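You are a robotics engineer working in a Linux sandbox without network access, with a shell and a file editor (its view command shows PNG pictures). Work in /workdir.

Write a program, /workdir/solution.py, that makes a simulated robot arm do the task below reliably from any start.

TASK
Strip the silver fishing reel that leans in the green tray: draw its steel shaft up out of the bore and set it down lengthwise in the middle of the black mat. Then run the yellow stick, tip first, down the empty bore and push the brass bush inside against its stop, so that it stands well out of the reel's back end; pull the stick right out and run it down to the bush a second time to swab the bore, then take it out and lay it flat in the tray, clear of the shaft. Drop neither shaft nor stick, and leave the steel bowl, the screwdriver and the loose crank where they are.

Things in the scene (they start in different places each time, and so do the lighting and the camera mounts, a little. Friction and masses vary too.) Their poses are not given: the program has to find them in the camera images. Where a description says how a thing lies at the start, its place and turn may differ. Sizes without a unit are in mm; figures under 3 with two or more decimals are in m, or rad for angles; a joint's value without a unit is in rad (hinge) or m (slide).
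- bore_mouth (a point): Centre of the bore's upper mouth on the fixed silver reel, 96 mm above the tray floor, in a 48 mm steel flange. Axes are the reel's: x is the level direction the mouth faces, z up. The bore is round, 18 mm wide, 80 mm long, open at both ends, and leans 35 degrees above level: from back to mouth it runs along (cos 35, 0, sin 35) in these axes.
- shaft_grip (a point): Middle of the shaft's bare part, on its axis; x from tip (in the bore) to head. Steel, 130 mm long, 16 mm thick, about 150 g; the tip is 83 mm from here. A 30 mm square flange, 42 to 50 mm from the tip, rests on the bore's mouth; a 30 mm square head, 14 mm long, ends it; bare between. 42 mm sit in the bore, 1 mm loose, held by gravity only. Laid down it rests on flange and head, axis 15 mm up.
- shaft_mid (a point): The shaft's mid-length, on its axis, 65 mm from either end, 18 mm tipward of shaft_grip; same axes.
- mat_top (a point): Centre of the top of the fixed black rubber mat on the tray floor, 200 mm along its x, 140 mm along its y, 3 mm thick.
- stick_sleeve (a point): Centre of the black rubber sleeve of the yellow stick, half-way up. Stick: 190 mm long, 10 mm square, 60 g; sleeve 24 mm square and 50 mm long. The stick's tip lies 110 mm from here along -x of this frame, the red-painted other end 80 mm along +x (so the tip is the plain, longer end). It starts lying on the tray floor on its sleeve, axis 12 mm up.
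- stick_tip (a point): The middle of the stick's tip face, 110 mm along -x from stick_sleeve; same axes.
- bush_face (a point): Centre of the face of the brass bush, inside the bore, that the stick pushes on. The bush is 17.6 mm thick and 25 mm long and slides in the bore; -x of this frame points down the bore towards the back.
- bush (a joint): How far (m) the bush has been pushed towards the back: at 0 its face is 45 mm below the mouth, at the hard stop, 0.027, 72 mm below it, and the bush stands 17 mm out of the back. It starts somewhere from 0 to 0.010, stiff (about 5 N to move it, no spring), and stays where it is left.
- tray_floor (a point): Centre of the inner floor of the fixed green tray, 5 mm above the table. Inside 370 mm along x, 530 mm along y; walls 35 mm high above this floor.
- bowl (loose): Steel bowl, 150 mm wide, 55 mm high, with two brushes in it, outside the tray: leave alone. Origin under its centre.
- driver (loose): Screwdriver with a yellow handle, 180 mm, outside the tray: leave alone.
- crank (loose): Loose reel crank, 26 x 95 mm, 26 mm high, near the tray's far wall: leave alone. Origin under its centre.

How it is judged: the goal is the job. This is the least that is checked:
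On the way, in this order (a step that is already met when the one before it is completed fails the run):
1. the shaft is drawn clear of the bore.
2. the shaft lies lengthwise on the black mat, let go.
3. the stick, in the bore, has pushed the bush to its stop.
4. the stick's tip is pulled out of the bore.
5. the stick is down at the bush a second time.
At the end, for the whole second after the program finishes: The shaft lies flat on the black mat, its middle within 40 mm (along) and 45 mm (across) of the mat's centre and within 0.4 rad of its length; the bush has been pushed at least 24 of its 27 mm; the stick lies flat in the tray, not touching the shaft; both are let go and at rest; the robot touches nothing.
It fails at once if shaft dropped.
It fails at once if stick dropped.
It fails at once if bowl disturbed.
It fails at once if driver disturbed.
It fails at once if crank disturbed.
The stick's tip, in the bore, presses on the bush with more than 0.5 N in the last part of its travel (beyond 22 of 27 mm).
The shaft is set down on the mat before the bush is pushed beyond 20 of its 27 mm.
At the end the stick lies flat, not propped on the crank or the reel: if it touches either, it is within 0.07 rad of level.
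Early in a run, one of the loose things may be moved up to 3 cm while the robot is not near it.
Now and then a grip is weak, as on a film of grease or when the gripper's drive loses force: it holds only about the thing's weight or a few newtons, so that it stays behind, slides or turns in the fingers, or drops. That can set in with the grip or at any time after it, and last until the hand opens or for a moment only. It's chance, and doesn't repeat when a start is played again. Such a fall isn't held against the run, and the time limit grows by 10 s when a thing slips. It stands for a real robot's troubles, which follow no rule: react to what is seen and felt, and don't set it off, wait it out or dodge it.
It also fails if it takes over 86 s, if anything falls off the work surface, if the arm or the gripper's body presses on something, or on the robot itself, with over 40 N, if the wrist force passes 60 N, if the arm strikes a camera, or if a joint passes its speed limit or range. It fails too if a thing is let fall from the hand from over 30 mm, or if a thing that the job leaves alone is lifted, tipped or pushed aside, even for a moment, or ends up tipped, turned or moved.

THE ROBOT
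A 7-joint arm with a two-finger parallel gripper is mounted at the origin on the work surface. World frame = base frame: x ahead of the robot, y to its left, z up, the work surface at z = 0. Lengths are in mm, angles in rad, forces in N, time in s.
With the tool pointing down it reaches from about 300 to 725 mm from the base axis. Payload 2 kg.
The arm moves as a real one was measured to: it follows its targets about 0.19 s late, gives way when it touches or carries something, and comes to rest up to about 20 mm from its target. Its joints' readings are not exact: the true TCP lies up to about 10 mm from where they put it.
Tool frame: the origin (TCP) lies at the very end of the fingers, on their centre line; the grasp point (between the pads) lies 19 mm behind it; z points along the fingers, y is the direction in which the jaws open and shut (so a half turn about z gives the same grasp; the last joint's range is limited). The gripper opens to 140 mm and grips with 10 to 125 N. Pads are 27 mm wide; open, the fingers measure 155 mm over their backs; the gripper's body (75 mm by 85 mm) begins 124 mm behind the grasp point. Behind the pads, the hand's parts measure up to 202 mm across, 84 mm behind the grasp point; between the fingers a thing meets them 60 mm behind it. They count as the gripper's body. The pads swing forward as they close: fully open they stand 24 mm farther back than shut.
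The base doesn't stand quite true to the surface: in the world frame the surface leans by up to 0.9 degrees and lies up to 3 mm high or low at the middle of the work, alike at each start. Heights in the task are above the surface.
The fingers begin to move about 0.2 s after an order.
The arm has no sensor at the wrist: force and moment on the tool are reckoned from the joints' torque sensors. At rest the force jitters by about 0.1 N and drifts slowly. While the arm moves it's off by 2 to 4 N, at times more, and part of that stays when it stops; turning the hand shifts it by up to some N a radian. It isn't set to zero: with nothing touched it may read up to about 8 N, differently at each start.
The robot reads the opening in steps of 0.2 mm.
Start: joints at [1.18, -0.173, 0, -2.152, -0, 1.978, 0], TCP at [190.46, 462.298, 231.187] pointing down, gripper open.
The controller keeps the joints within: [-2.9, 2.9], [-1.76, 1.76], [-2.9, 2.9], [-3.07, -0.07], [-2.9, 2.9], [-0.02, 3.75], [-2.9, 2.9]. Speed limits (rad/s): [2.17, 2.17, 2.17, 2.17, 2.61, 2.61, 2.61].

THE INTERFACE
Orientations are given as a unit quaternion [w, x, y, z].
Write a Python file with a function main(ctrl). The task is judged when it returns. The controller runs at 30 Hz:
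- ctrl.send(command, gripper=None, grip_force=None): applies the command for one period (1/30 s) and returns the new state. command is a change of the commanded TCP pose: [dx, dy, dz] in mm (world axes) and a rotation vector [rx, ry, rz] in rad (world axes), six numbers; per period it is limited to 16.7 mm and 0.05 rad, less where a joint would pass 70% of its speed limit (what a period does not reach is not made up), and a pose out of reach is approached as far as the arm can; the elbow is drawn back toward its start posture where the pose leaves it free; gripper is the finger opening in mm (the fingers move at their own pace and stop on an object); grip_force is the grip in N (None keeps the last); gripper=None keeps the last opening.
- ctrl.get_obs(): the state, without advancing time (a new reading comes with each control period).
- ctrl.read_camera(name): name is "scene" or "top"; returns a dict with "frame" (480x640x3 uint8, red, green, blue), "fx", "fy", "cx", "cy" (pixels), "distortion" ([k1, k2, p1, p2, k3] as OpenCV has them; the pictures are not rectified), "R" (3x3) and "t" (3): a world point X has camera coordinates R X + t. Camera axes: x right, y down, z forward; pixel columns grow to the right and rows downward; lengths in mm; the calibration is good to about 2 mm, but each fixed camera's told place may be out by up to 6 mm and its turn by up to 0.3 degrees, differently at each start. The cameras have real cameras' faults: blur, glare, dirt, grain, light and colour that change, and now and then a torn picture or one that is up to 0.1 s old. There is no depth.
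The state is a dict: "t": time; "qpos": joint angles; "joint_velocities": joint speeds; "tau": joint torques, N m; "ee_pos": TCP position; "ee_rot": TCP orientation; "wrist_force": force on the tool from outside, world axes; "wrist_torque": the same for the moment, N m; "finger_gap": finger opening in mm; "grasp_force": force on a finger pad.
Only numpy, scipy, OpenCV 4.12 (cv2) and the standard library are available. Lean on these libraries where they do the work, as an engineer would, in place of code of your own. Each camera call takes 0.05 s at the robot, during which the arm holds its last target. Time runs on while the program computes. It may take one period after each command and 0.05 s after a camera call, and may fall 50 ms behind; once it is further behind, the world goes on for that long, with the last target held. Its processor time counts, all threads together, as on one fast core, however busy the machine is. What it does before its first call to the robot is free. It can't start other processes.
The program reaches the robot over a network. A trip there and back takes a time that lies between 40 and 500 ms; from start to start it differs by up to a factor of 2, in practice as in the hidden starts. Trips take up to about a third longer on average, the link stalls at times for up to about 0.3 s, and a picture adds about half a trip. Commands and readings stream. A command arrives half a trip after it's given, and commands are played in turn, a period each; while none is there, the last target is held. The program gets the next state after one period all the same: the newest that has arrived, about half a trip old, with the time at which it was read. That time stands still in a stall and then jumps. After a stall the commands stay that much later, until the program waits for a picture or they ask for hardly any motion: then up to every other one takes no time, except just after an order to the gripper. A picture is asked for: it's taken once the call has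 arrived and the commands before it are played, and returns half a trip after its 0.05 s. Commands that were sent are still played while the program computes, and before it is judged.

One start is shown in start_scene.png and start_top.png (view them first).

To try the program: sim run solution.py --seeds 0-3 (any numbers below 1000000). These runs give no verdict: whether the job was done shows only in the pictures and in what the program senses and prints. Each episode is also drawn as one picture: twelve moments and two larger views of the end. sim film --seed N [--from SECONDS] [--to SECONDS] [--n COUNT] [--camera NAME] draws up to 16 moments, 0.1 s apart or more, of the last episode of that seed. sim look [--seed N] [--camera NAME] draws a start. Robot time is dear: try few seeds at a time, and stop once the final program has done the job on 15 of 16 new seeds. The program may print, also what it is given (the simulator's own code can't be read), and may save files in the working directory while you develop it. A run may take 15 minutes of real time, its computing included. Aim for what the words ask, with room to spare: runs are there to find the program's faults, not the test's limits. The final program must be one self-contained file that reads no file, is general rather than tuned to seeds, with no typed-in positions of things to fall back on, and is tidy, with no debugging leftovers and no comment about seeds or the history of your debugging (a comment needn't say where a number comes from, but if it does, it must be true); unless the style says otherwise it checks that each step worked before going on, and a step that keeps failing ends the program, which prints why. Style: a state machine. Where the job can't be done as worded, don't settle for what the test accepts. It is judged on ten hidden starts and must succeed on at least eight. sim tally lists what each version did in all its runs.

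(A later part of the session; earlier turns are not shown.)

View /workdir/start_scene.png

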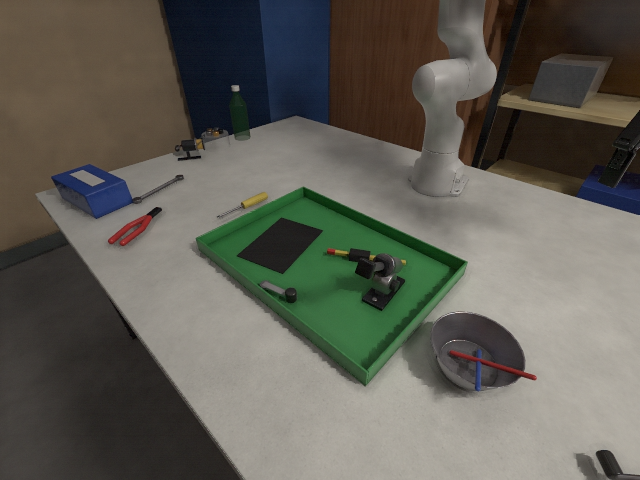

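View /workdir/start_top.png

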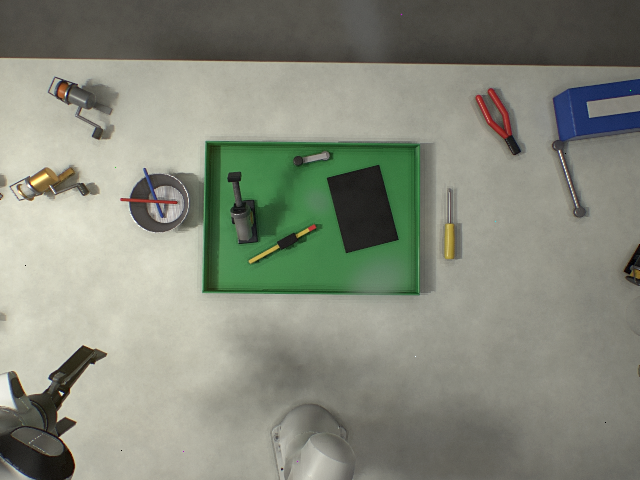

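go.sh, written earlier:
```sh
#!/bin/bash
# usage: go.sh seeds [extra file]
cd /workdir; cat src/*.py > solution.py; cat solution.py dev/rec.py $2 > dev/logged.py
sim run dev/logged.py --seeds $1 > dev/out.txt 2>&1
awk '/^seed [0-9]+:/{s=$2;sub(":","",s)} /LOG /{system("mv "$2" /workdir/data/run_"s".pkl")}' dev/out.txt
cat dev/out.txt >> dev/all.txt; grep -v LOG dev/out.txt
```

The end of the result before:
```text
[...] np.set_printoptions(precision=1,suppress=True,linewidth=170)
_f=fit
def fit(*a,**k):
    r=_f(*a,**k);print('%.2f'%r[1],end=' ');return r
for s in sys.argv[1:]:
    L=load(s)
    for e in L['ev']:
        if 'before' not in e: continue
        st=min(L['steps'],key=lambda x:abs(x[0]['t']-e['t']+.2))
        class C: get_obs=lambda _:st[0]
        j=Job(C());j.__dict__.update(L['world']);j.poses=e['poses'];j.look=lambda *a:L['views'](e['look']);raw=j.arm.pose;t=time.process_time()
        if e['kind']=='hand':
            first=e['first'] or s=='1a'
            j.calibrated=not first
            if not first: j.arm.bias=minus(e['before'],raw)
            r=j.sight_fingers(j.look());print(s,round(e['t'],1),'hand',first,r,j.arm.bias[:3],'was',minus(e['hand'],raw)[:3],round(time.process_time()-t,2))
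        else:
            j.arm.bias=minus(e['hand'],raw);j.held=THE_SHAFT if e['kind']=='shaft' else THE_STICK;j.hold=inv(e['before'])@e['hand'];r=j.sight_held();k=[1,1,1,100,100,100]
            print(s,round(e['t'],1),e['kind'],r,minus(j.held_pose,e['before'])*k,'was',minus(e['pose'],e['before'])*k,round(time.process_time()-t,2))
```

```bash
cd /workdir && cat > dev/sv.py <<'E'
exec(open('dev/show.py').read().split("if __name__=='__main__':\n    L=")[0])
np.set_printoptions(precision=2,suppress=True)
L=load(sys.argv[1]);W=L['world']
print(W['reel'][:3,3],heading(W['reel']))
for n in CAMERAS: print(n,minus(L['cams'][n],Camera(L['looks'][0][n][0]).pose)*[1,1,1,1e3,1e3,1e3])
T=[]
for i,items in ((0,[([rod(0,.1,1)],W['bore'])]),(0,[(REEL,W['reel']),(SHAFT,W['reel']@SHAFT_SEAT)]),(int(sys.argv[2]),[(REEL,W['reel'])])):
    T.append(np.vstack([draw(v,items,W['bore'][:3,3],50,5) for v in L['views'](i)]))
cv2.imwrite('pics/s.png',np.hstack(T))
E
python3 dev/sv.py 1001 3; grep -n "fingers\|held" data/last.txt 2>/dev/null | head -20; cat dev/go.sh
```

View /workdir/pics/s.png

View /workdir/pics/m.png

```text
[555.88 154.31   7.05] 0.43201895817737945
top [-2.42  1.41  0.54  0.92  0.59  1.42]
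scene [ 2.51 -1.09 -0.3  -1.27  0.04 -0.21]
#!/bin/bash
# usage: go.sh seeds [extra file]
cd /workdir; cat src/*.py > solution.py; cat solution.py dev/rec.py $2 > dev/logged.py
sim run dev/logged.py --seeds $1 > dev/out.txt 2>&1
awk '/^seed [0-9]+:/{s=$2;sub(":","",s)} /LOG /{system("mv "$2" /workdir/data/run_"s".pkl")}' dev/out.txt
cat dev/out.txt >> dev/all.txt; grep -v LOG dev/out.txt
```

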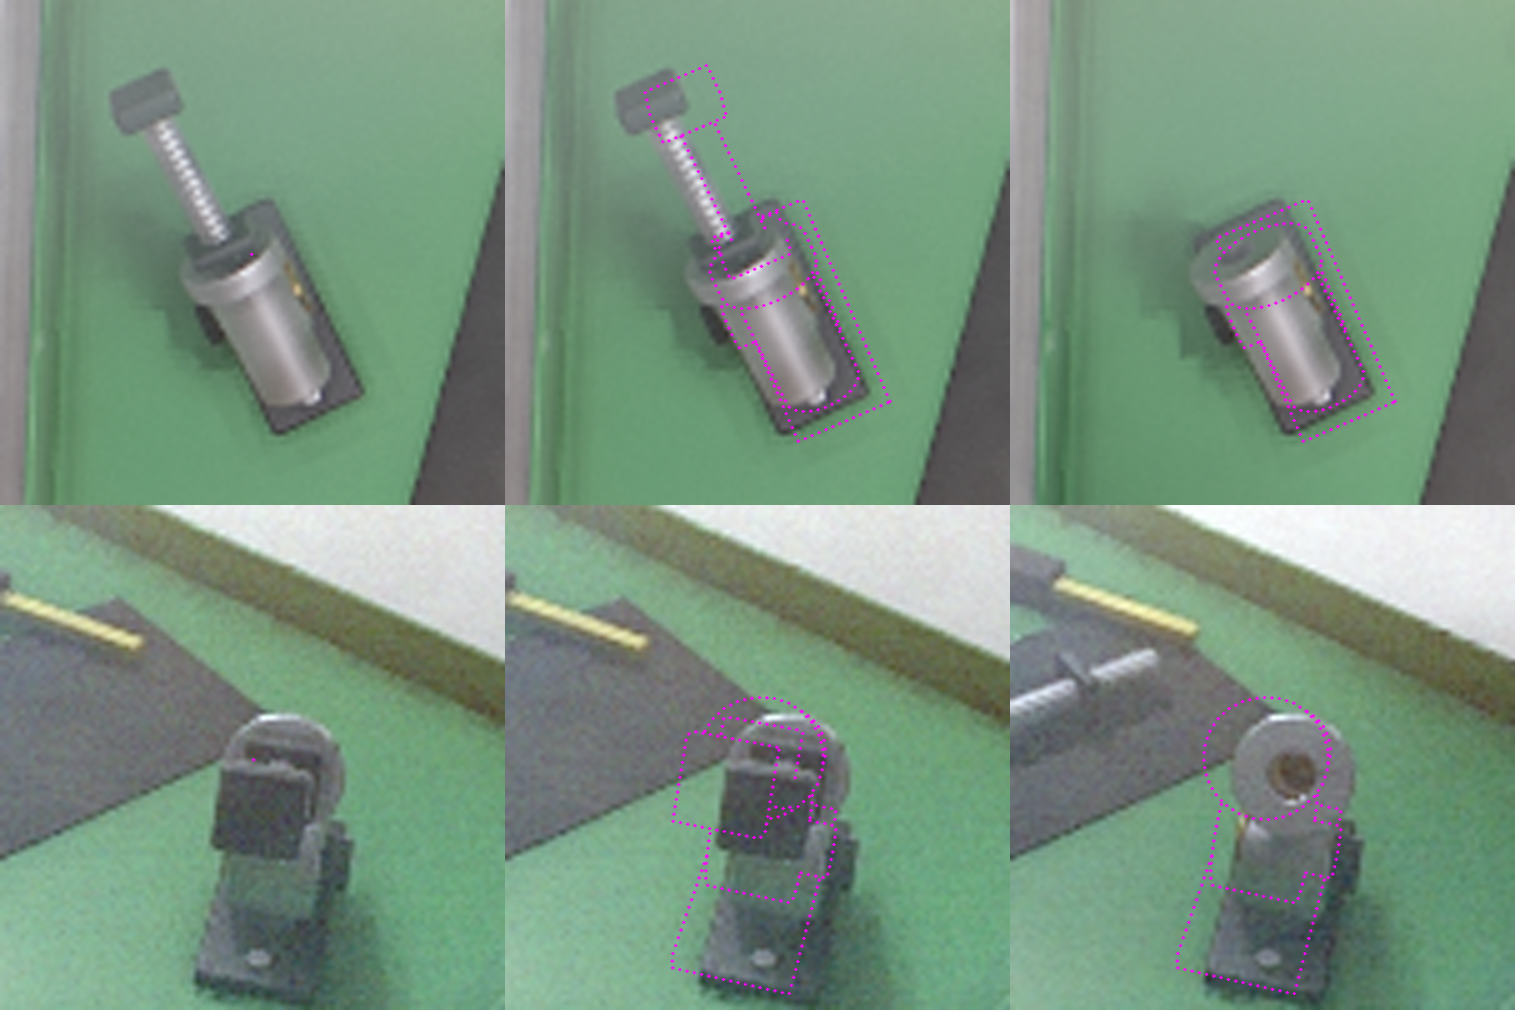

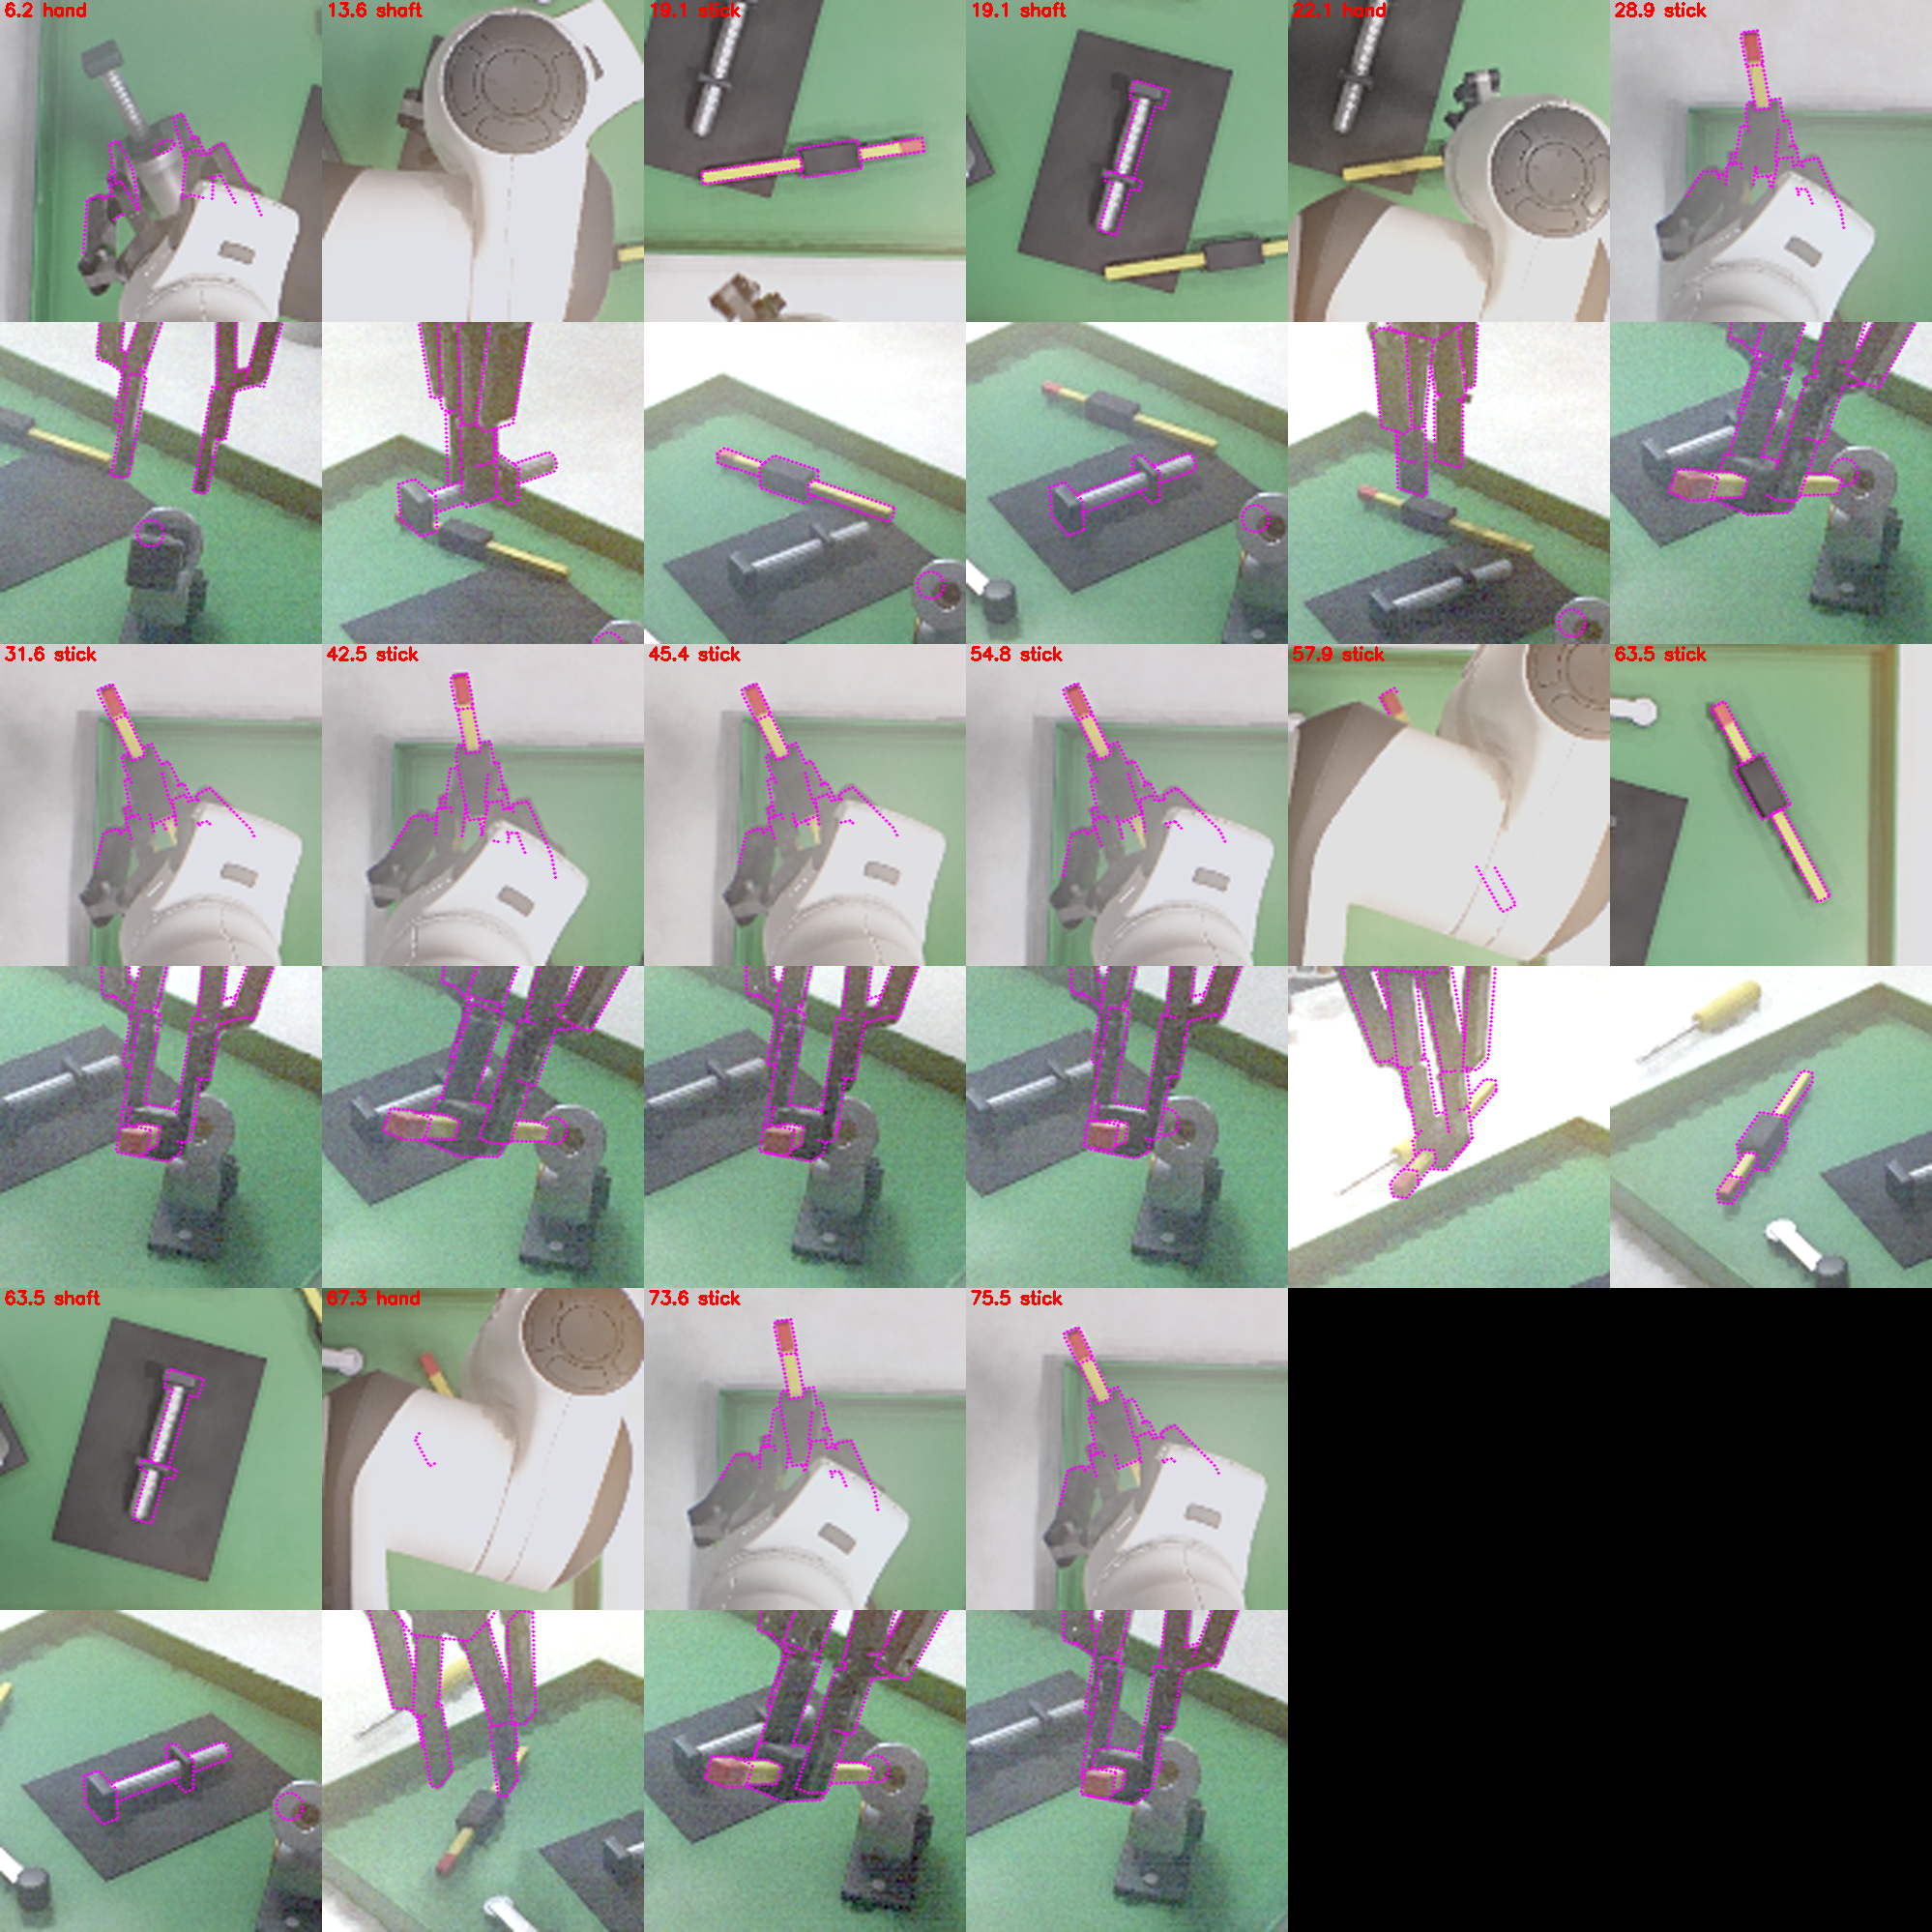

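```bash
cd /workdir && ls dev data | head -120; ls data | wc -l; cat dev/dry3.py | head -40
```

```text
data:
dyn.pkl
dyn2.pkl
final_a.txt
fit.pkl
model.npy
osc.pkl
run_0.pkl
run_0a.pkl
run_1.pkl
run_1001.pkl
run_11.pkl
run_118.pkl
run_123.pkl
run_123a.pkl
run_1a.pkl
run_1b.pkl
run_2.pkl
run_22.pkl
run_22a.pkl
run_27.pkl
run_3.pkl
run_3a.pkl
run_4.pkl
run_45.pkl
run_5.pkl
run_55.pkl
run_6.pkl
run_6a.pkl
run_7.pkl
run_78.pkl
run_79.pkl
run_7a.pkl
run_8.pkl
s0.pkl
s1.pkl
s2.pkl
s3.pkl
s4.pkl
s5.pkl
s6.pkl
s7.pkl

dev:
a1.py
a10.py
a2.py
a3.py
a4.py
a5.py
a6.py
a7.py
a8.py
a9.py
all.txt
brief.sh
cap.py
dry.py
dry2.py
dry3.py
dyn.py
dyn2.py
ed.py
fake.py
go.sh
hfit.py
inj.py
inj2.py
inj3.py
kin.py
logged.py
m1.py
m2.py
model.py
out.txt
plot.py
rec.py
rect.py
replay.py
show.py
sv.py
t1.py
t2.py
tune.py
v1.py
v2.py
v3.py
zoom.py
41
exec(open('dev/dry.py').read().split("def dry")[0])
d0=pickle.load(open('data/s3.pkl','rb'));align_cameras=lambda v,t,th:[t]+[p for _,p in th];rng=np.random.default_rng(0);N=Counter();mx=0
for s in range(8,128):
    sh=dict(d0['top'][0],frame=cv2.imread(f'looks/top_{s}.png')[...,::-1].copy());c=Camera(sh)
    t=find_tray(View(c,[sh['frame']]));P=inv(shift(538,-2,5)@inv(t)@c.pose);sh.update(R=P[:3,:3],t=P[:3,3])
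    j=Job(C(dict(obs=d0['obs'],top=[sh]*3,scene=[sh]*3)));j.survey();p0=j.poses['stick']
    for k in range(5):
        p=j.poses['stick']=shift(*turn(z=rng.uniform(0,6.3))[:3,0]*rng.uniform(15,30))@p0
        if clearance(carry(p,grid(np.linspace(-110,80,20),(-12,12),[-6])),[(WALLS,j.tray),(REEL,j.reel),(CRANK,j.crank)])<0: continue
        pl,off=mat_places(j.mat,j.obstacles(THE_SHAFT));j.poses['shaft']=pl[0];N['n']+=1;N['clear']+=off[0]>19;t=time.process_time()
        try:
            g=plan_grasp(THE_STICK,p,j.obstacles(THE_STICK),[[j.stick_goal(x) for x in(-72,30)]]);N['regrasp']+=not g.suits;N['rolled']+=abs(g.tool[2,1])>.1;N['narrow']+=g.opening<40;mx=max(mx,time.process_time()-t)
            if k==0: plan_landing(THE_STICK,g.hold,floor_places(j.tray,[([box((-100,100),(-70,70),(0,30))],j.mat),*j.obstacles(THE_STICK)],j.stick_goal(20)@g.hold,wrist_angle(j.stick_goal(20)@g.hold),g.hold,not g.suits))
        except Fault as e: N[str(e)]+=1;print(s,e,p[:2,3],heading(p))
print(N,mx)
```

```bash
cd /workdir && cat > dev/reel1.py <<'E'
exec(open('dev/show.py').read().split("if __name__=='__main__':\n    L=")[0]);import time,glob
np.set_printoptions(precision=2,suppress=True,linewidth=170)
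d0=pickle.load(open('data/s3.pkl','rb'))
seated = REEL + [Part(carry(SHAFT_SEAT, part.corners), part.cue) for part in SHAFT]
def tops():
    L=pickle.load(open('data/run_1001.pkl','rb'));a=L['looks'][0]['top'];yield 1001,View(Camera(a[0]),[x['frame'] for x in a])
    for s in range(8,128):
        sh=dict(d0['top'][0],frame=cv2.imread(f'looks/top_{s}.png')[...,::-1].copy());c=Camera(sh)
        t=find_tray(View(c,[sh['frame']]));P=inv(shift(538,-2,5)@inv(t)@c.pose);sh.update(R=P[:3,:3],t=P[:3,3]);yield s,View(Camera(sh),[sh['frame']])
def snap(views,parts,pose):
    shifts=grid(np.arange(-16,17,2),np.arange(-20,21,2),[0]);A=np.arange(-0.16,0.17,0.04)
    S=np.array([sum(outline_scores(v,parts,pose@turn(z=a),shifts,()) for v in views) for a in A])
    i,j=np.unravel_index(S.argmax(),S.shape);far=norm(shifts-shifts[j],axis=1)>6
    return pose@turn(z=A[i])@shift(*shifts[j]),S.max(),S[:,far].max()
if __name__=='__main__':
  for s,top in tops():
    tray=find_tray(top);m,_=find_mat(top,tray);top.blank('solid',MAT,m,.3);st,_=find_lying_stick([top],tray);top.blank('solid',STICK,st,.3)
    p,sc=find_reel(top,tray)
    if s==1001:
        u=top.camera.project((p@BORE)[:3,3]).astype(int);cv2.imwrite('pics/s.png',cv2.resize(top.solid[u[1]-60:u[1]+60,u[0]-60:u[0]+60]*255,None,fx=5,fy=5))
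    f0,s0=fit([top],seated,p,(20,20,.01,0,0,.2));t=time.process_time();q,a,b=snap([top],seated,p);t=time.process_time()-t;f1,s1=fit([top],seated,q,(20,20,.01,0,0,.2))
    e=lambda x:np.r_[(inv(f1)@x)[:2,3],heading(inv(f1)@x)*100]
    qm=snap([top],MAT,m)[0]
    print(s,'%.2f'%sc,'coarse',e(p),'old fit',e(f0),'%.2f'%s0,'snap',e(q),'%.0f/%.0f sup %.2f cpu %.2f'%(a,b,s1,t),'mat',(inv(qm)@m)[:2,3],'BAD' if norm(e(f0))>3 else '')
E
python3 dev/reel1.py
```

View /workdir/pics/s.png

```text
1001 1.00 coarse [-2.76  0.24 -1.75] old fit [-0.01 -0.01 -0.01] 0.78 snap [-0.76  0.21 -1.75] 71/55 sup 0.78 cpu 0.05 mat [-0.  0.] 
8 0.99 coarse [ 1.19  2.61 -3.18] old fit [0.2  0.67 0.57] 0.67 snap [1.21 0.61 0.82] 70/60 sup 0.69 cpu 0.06 mat [0. 2.] 
9 1.00 coarse [ 0.57 -0.59  1.58] old fit [ 0. -0. -0.] 0.77 snap [ 0.57 -0.59  1.58] 70/65 sup 0.77 cpu 0.05 mat [2. 0.] 
10 0.97 coarse [-0.84 -1.75 -0.16] old fit [ 0.09 -0.13 -0.13] 0.76 snap [-0.83  0.25 -0.16] 64/52 sup 0.76 cpu 0.05 mat [-2.  2.] 
11 0.99 coarse [-2.29  2.02 -2.83] old fit [-0.36  0.02 -0.02] 0.69 snap [-0.24 -1.95  1.17] 67/60 sup 0.67 cpu 0.05 mat [0. 0.] 
12 0.90 coarse [-3.04  5.48 -9.24] old fit [-3.01  5.08 -9.44] 0.47 snap [ 0.89 -0.57 -1.24] 68/58 sup 0.81 cpu 0.05 mat [-2. -0.] BAD
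13 0.99 coarse [ 3.6   1.56 -5.82] old fit [ 0.18  0.14 -0.65] 0.80 snap [ 1.57 -0.41 -1.82] 68/59 sup 0.83 cpu 0.05 mat [0. 0.] 
14 0.98 coarse [ 4.57 -0.65  2.95] old fit [ 0.03 -0.02 -0.03] 0.83 snap [ 0.57 -0.61 -1.05] 70/59 sup 0.82 cpu 0.05 mat [ 0. -0.] 
15 0.95 coarse [-0.1   2.   -5.55] old fit [ 0.14  0.01 -0.03] 0.84 snap [-0.13 -0.   -1.55] 65/55 sup 0.84 cpu 0.04 mat [0. 0.] 
16 0.95 coarse [ 3.43 -2.34 -0.75] old fit [ 0.74 -0.04  0.14] 0.80 snap [-0.56 -0.31 -0.75] 62/55 sup 0.77 cpu 0.05 mat [0. 0.] 
17 1.00 coarse [ 3.57  3.22 -1.85] old fit [ 0.12  0.03 -0.09] 0.75 snap [-0.34 -0.87  2.15] 69/61 sup 0.74 cpu 0.05 mat [ 0. -2.] 
18 0.92 coarse [ 3.5  -1.77  2.5 ] old fit [ 0.11 -0.01  0.  ] 0.81 snap [ 1.53  0.26 -1.5 ] 69/57 sup 0.82 cpu 0.05 mat [0. 0.] 
19 0.86 coarse [-0.36 -3.81 -0.37] old fit [ 0.22 -0.05 -0.06] 0.79 snap [-0.34  0.19 -0.37] 67/55 sup 0.77 cpu 0.05 mat [-2.  0.] 
20 0.99 coarse [ 3.1   1.77 -4.9 ] old fit [-0.03  0.33  0.05] 0.67 snap [ 1.08 -0.21 -0.9 ] 65/56 sup 0.67 cpu 0.05 mat [ 2. -0.] 
21 0.98 coarse [ 1.54  3.15 -3.62] old fit [-0.09  0.13 -0.23] 0.69 snap [ 1.55 -0.85  0.38] 60/55 sup 0.68 cpu 0.05 mat [-4.  2.] 
22 1.00 coarse [ 4.84  0.34 -4.77] old fit [ 0.78 -0.1   0.1 ] 0.75 snap [ 0.84  0.37 -0.77] 61/54 sup 0.77 cpu 0.05 mat [0. 2.] 
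23 0.96 coarse [ 0.47  2.58 -2.34] old fit [-0.1   0.03 -0.01] 0.79 snap [0.5  0.58 1.66] 70/59 sup 0.81 cpu 0.05 mat [-0.  0.] 
24 0.99 coarse [ 1.95  2.74 -2.56] old fit [-0.02  0.06 -0.06] 0.76 snap [1.98 0.74 1.44] 67/58 sup 0.76 cpu 0.05 mat [ 0. -2.] 
25 0.95 coarse [ 3.89  1.75 -6.59] old fit [ 0.23  0.04 -0.09] 0.80 snap [ 1.92 -0.28  1.41] 65/57 sup 0.77 cpu 0.05 mat [ 0. -0.] 
26 0.98 coarse [ 0.66 -2.54  2.79] old fit [ 0.08 -0.24 -0.37] 0.75 snap [ 0.69 -0.54 -1.21] 62/52 sup 0.73 cpu 0.05 mat [0. 0.] 
27 0.99 coarse [ 1.48  1.39 -5.12] old fit [ 0.11  0.11 -0.1 ] 0.83 snap [-0.55 -0.59 -1.12] 64/54 sup 0.85 cpu 0.05 mat [-2. -2.] 
28 0.98 coarse [ 0.43 -2.54  2.97] old fit [-0.  0.  0.] 0.85 snap [ 0.37 -0.54  2.97] 70/58 sup 0.85 cpu 0.05 mat [ 0. -2.] 
29 0.99 coarse [0.04 1.51 0.92] old fit [ 0.02  0.14 -0.35] 0.73 snap [ 2.05 -0.47  0.92] 65/54 sup 0.73 cpu 0.05 mat [-2.  0.] 
30 0.98 coarse [ 1.07 -2.06  3.73] old fit [-0.06 -0.02  0.05] 0.77 snap [ 1.07 -0.06 -0.27] 61/54 sup 0.78 cpu 0.05 mat [0. 0.] 
31 0.99 coarse [ 2.14  3.23 -3.77] old fit [ 4.03  3.11 -2.82] 0.54 snap [ 0.15 -0.77  0.23] 63/60 sup 0.66 cpu 0.05 mat [0. 0.] BAD
32 0.99 coarse [ 4.36  1.64 -5.8 ] old fit [ 1.26  0.01 -0.03] 0.84 snap [ 0.33 -0.28 -1.8 ] 70/63 sup 0.85 cpu 0.05 mat [-2.  0.] 
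33 1.00 coarse [ 0.65  0.57 -2.24] old fit [-0.01  0.03 -0.09] 0.79 snap [0.65 0.57 1.76] 65/57 sup 0.78 cpu 0.05 mat [-2.  0.] 
34 0.96 coarse [ 0.23 -0.89  4.38] old fit [-0.02 -0.    0.01] 0.78 snap [ 0.23 -0.89  0.38] 67/55 sup 0.79 cpu 0.05 mat [ 0. -0.] 
35 1.00 coarse [ 0.07 -1.02  2.99] old fit [-0.24  0.03  0.1 ] 0.65 snap [ 0.07 -1.02 -1.01] 60/55 sup 0.65 cpu 0.04 mat [-2. -2.] 
36 0.98 coarse [-0.66 -0.44  2.9 ] old fit [-0.14 -0.03  0.1 ] 0.69 snap [ 1.33 -0.46 -1.1 ] 63/57 sup 0.69 cpu 0.05 mat [ 4. -2.] 
37 1.00 coarse [ 0.5   1.35 -3.78] old fit [ 0.07  0.2  -0.53] 0.77 snap [ 0.5  -0.65  0.22] 68/60 sup 0.78 cpu 0.05 mat [-2. -0.] 
38 0.95 coarse [-0.12 -2.22  2.12] old fit [0.06 0.   0.01] 0.83 snap [-0.16 -0.22  2.12] 67/55 sup 0.83 cpu 0.05 mat [ 2. -2.] 
39 0.92 coarse [3.83 0.71 6.59] old fit [ 0.59  0.01 -0.12] 0.75 snap [-0.16  0.77 -1.41] 64/56 sup 0.78 cpu 0.05 mat [-0.  0.] 
40 1.00 coarse [0.55 1.79 0.94] old fit [ 0. -0. -0.] 0.73 snap [ 0.57 -0.21  0.94] 68/58 sup 0.74 cpu 0.06 mat [0. 0.] 
41 1.00 coarse [ 0.4  -1.79  6.61] old fit [-0.03 -0.04  0.05] 0.75 snap [0.35 0.21 2.61] 63/56 sup 0.75 cpu 0.05 mat [-2.  4.] 
42 1.00 coarse [ 5.06  2.25 -2.17] old fit [ 2.81  0.01 -0.1 ] 0.73 snap [1.09 0.18 1.83] 64/58 sup 0.74 cpu 0.05 mat [-0. -2.] 
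43 1.00 coarse [ 3.97  0.36 -1.6 ] old fit [ 1.06  0.09 -0.01] 0.76 snap [-0.03  0.26  2.4 ] 64/57 sup 0.74 cpu 0.05 mat [-0.  0.] 
44 0.98 coarse [-2.53 -1.26  2.33] old fit [0.   0.01 0.  ] 0.83 snap [-0.58  0.79  2.33] 70/60 sup 0.82 cpu 0.05 mat [-2.  0.] 
45 0.86 coarse [-0.41 -1.11 -8.46] old fit [-0.2   0.06 -0.19] 0.75 snap [-0.41 -1.11 -0.46] 63/55 sup 0.75 cpu 0.05 mat [ 0. -0.] 
46 1.00 coarse [ 1.04  1.79 -4.04] old fit [-0.05  0.01 -0.19] 0.81 snap [ 1.04 -0.21 -0.04] 67/56 sup 0.80 cpu 0.04 mat [-2.  0.] 
47 0.98 coarse [ 4.22 -3.35  1.84] old fit [ 1.07 -0.05  0.17] 0.78 snap [0.15 0.57 1.84] 68/62 sup 0.79 cpu 0.05 mat [0. 0.] 
48 0.99 coarse [-2.38  3.33 -2.92] old fit [-0.68  0.08 -0.43] 0.76 snap [ 1.66 -0.63  1.08] 67/61 sup 0.80 cpu 0.05 mat [-2.  0.] 
49 0.98 coarse [ 0.71  0.91 -4.69] old fit [ 0.02  0.   -0.01] 0.85 snap [ 0.69 -1.09 -0.69] 67/59 sup 0.85 cpu 0.04 mat [0. 0.] 
50 0.90 coarse [ 2.63  2.14 -4.95] old fit [ 1.75  2.68 -4.91] 0.50 snap [ 0.61  0.16 -0.95] 65/57 sup 0.67 cpu 0.05 mat [-4. -2.] BAD
51 0.98 coarse [ 3.37  2.73 -1.83] old fit [ 0.45 -0.01  0.19] 0.78 snap [-0.58  0.64  2.17] 65/55 sup 0.77 cpu 0.05 mat [-2. -0.] 
52 1.00 coarse [ 1.57 -0.39  2.42] old fit [ 0.18 -0.11 -0.34] 0.71 snap [-0.43 -0.44  2.42] 63/53 sup 0.69 cpu 0.04 mat [0. 2.] 
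53 0.96 coarse [ 4.01  3.59 -4.34] old fit [ 0.12  0.01 -0.09] 0.81 snap [ 0.   -0.39 -0.34] 65/53 sup 0.82 cpu 0.05 mat [-0. -2.] 
54 0.97 coarse [-2.52 -1.35  1.7 ] old fit [-0.54 -0.05 -0.02] 0.81 snap [-0.47  0.6  -2.3 ] 72/61 sup 0.82 cpu 0.05 mat [0. 0.] 
55 0.97 coarse [-2.36 -0.72  1.35] old fit [-0.03 -0.    0.01] 0.80 snap [-0.36 -0.69  1.35] 63/52 sup 0.80 cpu 0.05 mat [0. 0.] 
56 0.97 coarse [-4.51  2.18 -1.69] old fit [-0.15 -0.02  0.  ] 0.83 snap [-0.54  0.12 -1.69] 73/65 sup 0.81 cpu 0.05 mat [-2.  2.] 
57 1.00 coarse [ 1.26 -2.23  0.65] old fit [ 0.18 -0.01  0.02] 0.79 snap [-0.75 -0.24  0.65] 64/55 sup 0.77 cpu 0.04 mat [-2.  2.] 
58 0.94 coarse [ 0.97 -1.98  3.1 ] old fit [-0.16 -0.1   0.15] 0.69 snap [ 0.99  0.02 -0.9 ] 64/55 sup 0.71 cpu 0.05 mat [2. 0.] 
59 0.99 coarse [ 3.74 -1.25  6.02] old fit [0.45 0.01 0.06] 0.75 snap [-0.22  0.82 -1.98] 63/58 sup 0.77 cpu 0.05 mat [-2. -0.] 
60 1.00 coarse [-1.33 -0.19  1.55] old fit [-0.06  0.   -0.02] 0.83 snap [ 0.67 -0.16  1.55] 65/57 sup 0.84 cpu 0.05 mat [0. 0.] 
61 0.96 coarse [ 2.04 -0.23  2.58] old fit [ 0.9  -0.02  0.1 ] 0.72 snap [ 0.04 -0.2  -1.42] 61/50 sup 0.73 cpu 0.05 mat [0. 0.] 
62 0.97 coarse [-0.86  0.77 -4.6 ] old fit [-0.07 -0.03 -0.1 ] 0.73 snap [ 1.14  0.76 -0.6 ] 66/55 sup 0.73 cpu 0.05 mat [-2.  0.] 
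63 0.99 coarse [0.26 0.34 2.21] old fit [0. 0. 0.] 0.71 snap [0.26 0.34 2.21] 58/51 sup 0.71 cpu 0.04 mat [-2. -2.] 
64 0.97 coarse [ 2.54 -0.26 -3.58] old fit [ 0.08  0.01 -0.02] 0.71 snap [ 0.54 -0.27  0.42] 61/53 sup 0.71 cpu 0.05 mat [-2.  0.] 
65 0.95 coarse [ 3.94  2.06 -6.12] old fit [ 3.09  1.08 -2.25] 0.71 snap [-0.02 -0.02  1.88] 65/60 sup 0.83 cpu 0.05 mat [-6. -4.] BAD
66 0.99 coarse [-3.93  1.57 -0.98] old fit [-0.29  0.03  0.  ] 0.76 snap [ 0.05 -0.47 -0.98] 61/51 sup 0.74 cpu 0.05 mat [ 0. -2.] 
67 1.00 coarse [ 1.8   2.06 -2.22] old fit [-0.02  0.11 -0.23] 0.77 snap [-0.16  0.03  1.78] 67/60 sup 0.76 cpu 0.05 mat [2. 0.] 
68 0.99 coarse [ 1.76 -0.14  3.43] old fit [ 0.03 -0.03  0.08] 0.73 snap [ 1.76 -0.14 -0.57] 64/57 sup 0.72 cpu 0.05 mat [-2. -2.] 
69 0.99 coarse [-0.94  3.36 -0.42] old fit [-0.1   0.22 -0.46] 0.83 snap [ 1.05 -0.64 -0.42] 69/62 sup 0.86 cpu 0.04 mat [4. 0.] 
70 1.00 coarse [ 0.42 -1.69  0.12] old fit [ 0.1  -0.04 -0.  ] 0.82 snap [-1.58  0.31  0.12] 62/53 sup 0.83 cpu 0.04 mat [0. 0.] 
71 1.00 coarse [ 2.53 -0.6   4.01] old fit [ 0.1  -0.03  0.05] 0.80 snap [ 0.53 -0.6   0.01] 71/60 sup 0.80 cpu 0.05 mat [2. 2.] 
72 0.95 coarse [ 1.46 -6.28 12.46] old fit [ 0.17 -4.78  8.81] 0.51 snap [ 1.43 -0.28  0.46] 64/59 sup 0.73 cpu 0.05 mat [-2.  0.] BAD
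73 0.98 coarse [ 3.   -1.05 -5.57] old fit [ 0.15 -0.   -0.01] 0.75 snap [ 1.   -1.02 -1.57] 62/53 sup 0.76 cpu 0.05 mat [0. 0.] 
74 0.91 coarse [ 1.18  2.93 -4.27] old fit [-0.15  0.08 -0.57] 0.77 snap [1.25 0.93 3.73] 68/63 sup 0.81 cpu 0.05 mat [-2.  2.] 
75 0.98 coarse [ 3.41 -1.15  2.88] old fit [ 0.01 -0.    0.01] 0.80 snap [1.35 0.79 2.88] 66/59 sup 0.80 cpu 0.04 mat [ 2. -2.] 
76 0.99 coarse [ 1.44  2.9  -5.25] old fit [ 0.15  0.4  -0.84] 0.75 snap [ 1.42  0.9  -1.25] 67/62 sup 0.80 cpu 0.05 mat [ 0. -0.] 
77 0.95 coarse [-1.76  1.05 -4.82] old fit [-0.14  0.37 -1.14] 0.76 snap [ 0.22 -0.97 -0.82] 68/60 sup 0.78 cpu 0.05 mat [ 0. -0.] 
78 1.00 coarse [ 2.17 -2.48 -0.12] old fit [ 1.48 -0.05  0.08] 0.74 snap [ 0.17 -0.48 -0.12] 67/59 sup 0.78 cpu 0.05 mat [-2. -2.] 
79 0.98 coarse [ 3.62 -1.93  1.7 ] old fit [0.41 0.01 0.04] 0.73 snap [1.59 0.04 1.7 ] 64/56 sup 0.72 cpu 0.06 mat [-2.  0.] 
80 1.00 coarse [ 0.62 -1.86  0.7 ] old fit [ 0.02  0.01 -0.01] 0.85 snap [0.6  0.14 0.7 ] 74/62 sup 0.85 cpu 0.06 mat [0. 0.] 
81 0.96 coarse [ 3.59  0.65 -3.26] old fit [ 0.14 -0.04 -0.15] 0.73 snap [1.59 0.63 0.74] 61/55 sup 0.73 cpu 0.05 mat [2. 0.] 
82 0.87 coarse [ 5.26  1.96 -3.38] old fit [ 0.35  0.   -0.02] 0.81 snap [-0.73 -0.07  0.62] 67/54 sup 0.81 cpu 0.05 mat [-2. -2.] 
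83 1.00 coarse [-0.2  -0.92  2.5 ] old fit [ 0.07  0.02 -0.  ] 0.76 snap [-0.2  -0.92 -1.5 ] 69/60 sup 0.74 cpu 0.05 mat [0. 0.] 
84 0.95 coarse [ 4.87  1.87 -4.26] old fit [ 1.13 -0.02  0.07] 0.79 snap [-1.14 -0.12 -0.26] 65/55 sup 0.76 cpu 0.05 mat [ 2. -0.] 
85 0.89 coarse [-1.13 -1.53  0.35] old fit [-0.22  0.06 -0.11] 0.79 snap [0.86 0.48 0.35] 66/57 sup 0.82 cpu 0.05 mat [0. 0.] 
86 1.00 coarse [ 3.83 -0.68 -1.98] old fit [ 2.69  0.05 -0.09] 0.70 snap [ 1.83 -0.64 -1.98] 68/65 sup 0.75 cpu 0.05 mat [-0.  0.] 
87 1.00 coarse [ 0.21  0.93 -4.32] old fit [ 0.05  0.05 -0.06] 0.81 snap [ 0.2  -1.07 -0.32] 70/64 sup 0.82 cpu 0.05 mat [2. 4.] 
88 0.98 coarse [0.59 1.84 2.52] old fit [ 0.01 -0.    0.02] 0.79 snap [ 0.64 -0.16  2.52] 68/60 sup 0.79 cpu 0.05 mat [-2.  0.] 
89 0.99 coarse [-1.05  2.06  0.57] old fit [-0.08  0.01 -0.01] 0.64 snap [-1.04  0.06  0.57] 64/57 sup 0.65 cpu 0.05 mat [ 0. -2.] 
90 1.00 coarse [ 1.6  -1.52  1.18] old fit [ 1.85 -0.05  0.06] 0.63 snap [-0.43  0.45  1.18] 64/58 sup 0.67 cpu 0.05 mat [-2. -0.] 
91 0.98 coarse [ 2.75  3.56 -3.97] old fit [ 0.27  0.72 -1.9 ] 0.78 snap [-1.25 -0.44  0.03] 64/57 sup 0.79 cpu 0.05 mat [-2. -0.] 
92 0.97 coarse [ 2.75  3.1  -0.54] old fit [ 0.1   0.04 -0.15] 0.80 snap [ 0.73 -0.89 -0.54] 69/58 sup 0.80 cpu 0.05 mat [ 0. -0.] 
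93 0.92 coarse [ 2.2   2.74 -1.93] old fit [ 0.84 -0.03  0.05] 0.79 snap [0.24 0.7  2.07] 68/56 sup 0.79 cpu 0.05 mat [ 0. -2.] 
94 0.77 coarse [-5.15  4.22 -0.65] old fit [-3.68  2.92 -0.97] 0.44 snap [-1.18  0.19 -0.65] 64/60 sup 0.68 cpu 0.05 mat [ 4. -2.] BAD
95 0.95 coarse [ 1.09  2.02 -5.43] old fit [ 0.44  1.44 -2.94] 0.53 snap [-0.94  0.05 -1.43] 62/58 sup 0.69 cpu 0.05 mat [-2. -2.] BAD
96 0.97 coarse [ 5.37  4.15 -4.69] old fit [ 0.94  1.63 -4.45] 0.62 snap [-0.66  0.19 -0.69] 65/54 sup 0.78 cpu 0.05 mat [-0.  0.] BAD
97 0.98 coarse [ 5.45  2.22 -4.42] old fit [ 0.82  0.13 -0.26] 0.74 snap [-0.55  0.24 -0.42] 66/55 sup 0.79 cpu 0.05 mat [ 2. -2.] 
98 0.97 coarse [ 1.31  1.56 -3.42] old fit [-0.08  0.26 -0.57] 0.77 snap [ 1.32 -0.44  0.58] 61/53 sup 0.73 cpu 0.05 mat [0. 0.] 
99 0.99 coarse [ 0.67 -0.98  5.03] old fit [-0.01 -0.03  0.09] 0.81 snap [-1.33 -1.    1.03] 64/58 sup 0.80 cpu 0.05 mat [-0.  0.] 
100 0.91 coarse [ 1.64  1.86 -1.74] old fit [0.27 0.12 0.17] 0.78 snap [-0.39 -0.11 -1.74] 73/61 sup 0.79 cpu 0.05 mat [-2.  2.] 
101 0.96 coarse [ 3.71  0.94 -6.59] old fit [ 1.75  1.35 -2.97] 0.48 snap [-0.29  0.88  1.41] 57/50 sup 0.73 cpu 0.05 mat [-0.  0.] BAD
102 0.96 coarse [ 1.75 -1.43  2.23] old fit [0.02 0.01 0.01] 0.80 snap [-0.29  0.53  2.23] 67/58 sup 0.81 cpu 0.05 mat [2. 0.] 
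103 0.97 coarse [ 4.96 -2.25 -0.96] old fit [ 0.15 -0.02  0.02] 0.82 snap [ 0.98 -0.21 -0.96] 65/53 sup 0.82 cpu 0.05 mat [0. 0.] 
104 1.00 coarse [-1.51 -1.61  1.96] old fit [-0.1  -0.01  0.04] 0.79 snap [0.45 0.43 1.96] 65/54 sup 0.78 cpu 0.05 mat [-2. -2.] 
105 0.94 coarse [ 3.24 -1.31  6.33] old fit [ 0.35  0.02 -0.02] 0.75 snap [1.19 0.64 2.33] 65/61 sup 0.77 cpu 0.05 mat [-2. -2.] 
106 0.99 coarse [ 1.47  2.8  -2.85] old fit [ 0.2   0.1  -0.26] 0.75 snap [-0.51  0.78  1.15] 63/58 sup 0.76 cpu 0.05 mat [-2.  0.] 
107 0.98 coarse [-3.   -0.87  0.51] old fit [-0.06 -0.01  0.02] 0.76 snap [ 1.   -0.85  0.51] 64/55 sup 0.76 cpu 0.05 mat [0. 2.] 
108 0.90 coarse [ 2.04  2.2  -1.85] old fit [0.34 0.06 0.04] 0.74 snap [0.09 0.15 2.15] 68/60 sup 0.74 cpu 0.05 mat [-2.  0.] 
109 0.97 coarse [ 2.71  0.39 -1.87] old fit [ 0.51 -0.08  0.11] 0.61 snap [ 0.71  0.42 -1.87] 56/48 sup 0.65 cpu 0.05 mat [ 0. -2.] 
110 0.97 coarse [ 3.63 -0.62 -4.3 ] old fit [ 0.2 -0.   0. ] 0.78 snap [ 1.63 -0.61 -0.3 ] 62/55 sup 0.79 cpu 0.05 mat [-2.  0.] 
111 0.97 coarse [-1.62  0.45 -4.79] old fit [-0.02 -0.01 -0.01] 0.74 snap [-1.62  0.45 -0.79] 62/53 sup 0.74 cpu 0.04 mat [-0.  2.] 
112 0.94 coarse [-3.16 -0.15  7.1 ] old fit [-0.08 -0.01  0.03] 0.87 snap [ 2.83 -0.2  -0.9 ] 70/61 sup 0.87 cpu 0.05 mat [-2. -2.] 
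113 0.99 coarse [-1.58 -2.79  0.76] old fit [-1.29 -0.1   0.1 ] 0.72 snap [ 0.4  -0.78  0.76] 63/55 sup 0.69 cpu 0.05 mat [-2.  0.] 
114 0.93 coarse [2.94 0.55 4.44] old fit [ 0.61  0.02 -0.05] 0.79 snap [0.94 0.54 0.44] 66/56 sup 0.75 cpu 0.06 mat [-2.  0.] 
115 0.99 coarse [ 0.63  0.64 -5.31] old fit [ 0.28  0.05 -0.05] 0.85 snap [-1.4  -1.33 -1.31] 67/65 sup 0.84 cpu 0.05 mat [2. 2.] 
116 0.99 coarse [ 3.52  2.73 -3.41] old fit [1.92 0.02 0.03] 0.73 snap [1.53 0.72 0.59] 65/56 sup 0.78 cpu 0.05 mat [-2. -0.] 
117 0.84 coarse [-0.22  0.28 -2.64] old fit [ 0.19 -0.02 -0.07] 0.72 snap [-0.22  0.28  1.36] 66/60 sup 0.72 cpu 0.05 mat [ 0. -0.] 
118 0.99 coarse [ 3.34 -0.48  5.18] old fit [ 0.33 -0.02 -0.02] 0.80 snap [-0.69  1.48  1.18] 64/57 sup 0.78 cpu 0.04 mat [-0.  0.] 
119 1.00 coarse [ 0.48 -3.11  1.89] old fit [-0.03 -0.06  0.13] 0.80 snap [0.4  0.89 1.89] 66/58 sup 0.81 cpu 0.05 mat [0. 0.] 
120 0.87 coarse [ 2.84 -0.28  4.11] old fit [ 0.07 -0.07  0.11] 0.80 snap [-1.16 -0.28  0.11] 68/61 sup 0.80 cpu 0.05 mat [-2.  2.] 
121 0.99 coarse [ 0.42  0.91 -4.23] old fit [ 0.08 -0.   -0.01] 0.77 snap [ 0.42  0.91 -0.23] 68/59 sup 0.77 cpu 0.05 mat [-2.  0.] 
122 0.92 coarse [ 3.75  0.96 -4.3 ] old fit [ 1.74  0.15 -0.42] 0.75 snap [-0.25  0.97 -0.3 ] 62/55 sup 0.74 cpu 0.05 mat [0. 0.] 
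123 0.83 coarse [ 1.07 -5.33  6.24] old fit [ 0.07 -4.12  7.37] 0.62 snap [-1.06  0.62  2.24] 60/55 sup 0.76 cpu 0.05 mat [-2. -2.] BAD
124 0.92 coarse [ 0.64 -1.46  4.98] old fit [ 0.03 -0.18  0.63] 0.75 snap [0.62 0.54 0.98] 63/56 sup 0.77 cpu 0.05 mat [-2. -2.] 
125 0.98 coarse [-1.92 -2.97  8.62] old fit [ 0.05 -0.83  2.01] 0.68 snap [ 0.07 -0.96  0.62] 67/60 sup 0.80 cpu 0.05 mat [-0.  0.] 
126 1.00 coarse [ 4.26 -1.39  4.11] old fit [ 0.6  -0.02 -0.  ] 0.85 snap [0.26 0.61 0.11] 70/57 sup 0.86 cpu 0.05 mat [-2.  0.] 
127 0.93 coarse [  3.81   2.4  -18.61] old fit [  1.23   4.34 -15.2 ] 0.58 snap [-0.24  0.5  -2.61] 69/62 sup 0.82 cpu 0.05 mat [ 2. -2.] BAD
[ WARN:0@0.987] global loadsave.cpp:1063 imwrite_ Unsupported depth image for selected encoder is fallbacked to CV_8U.
```

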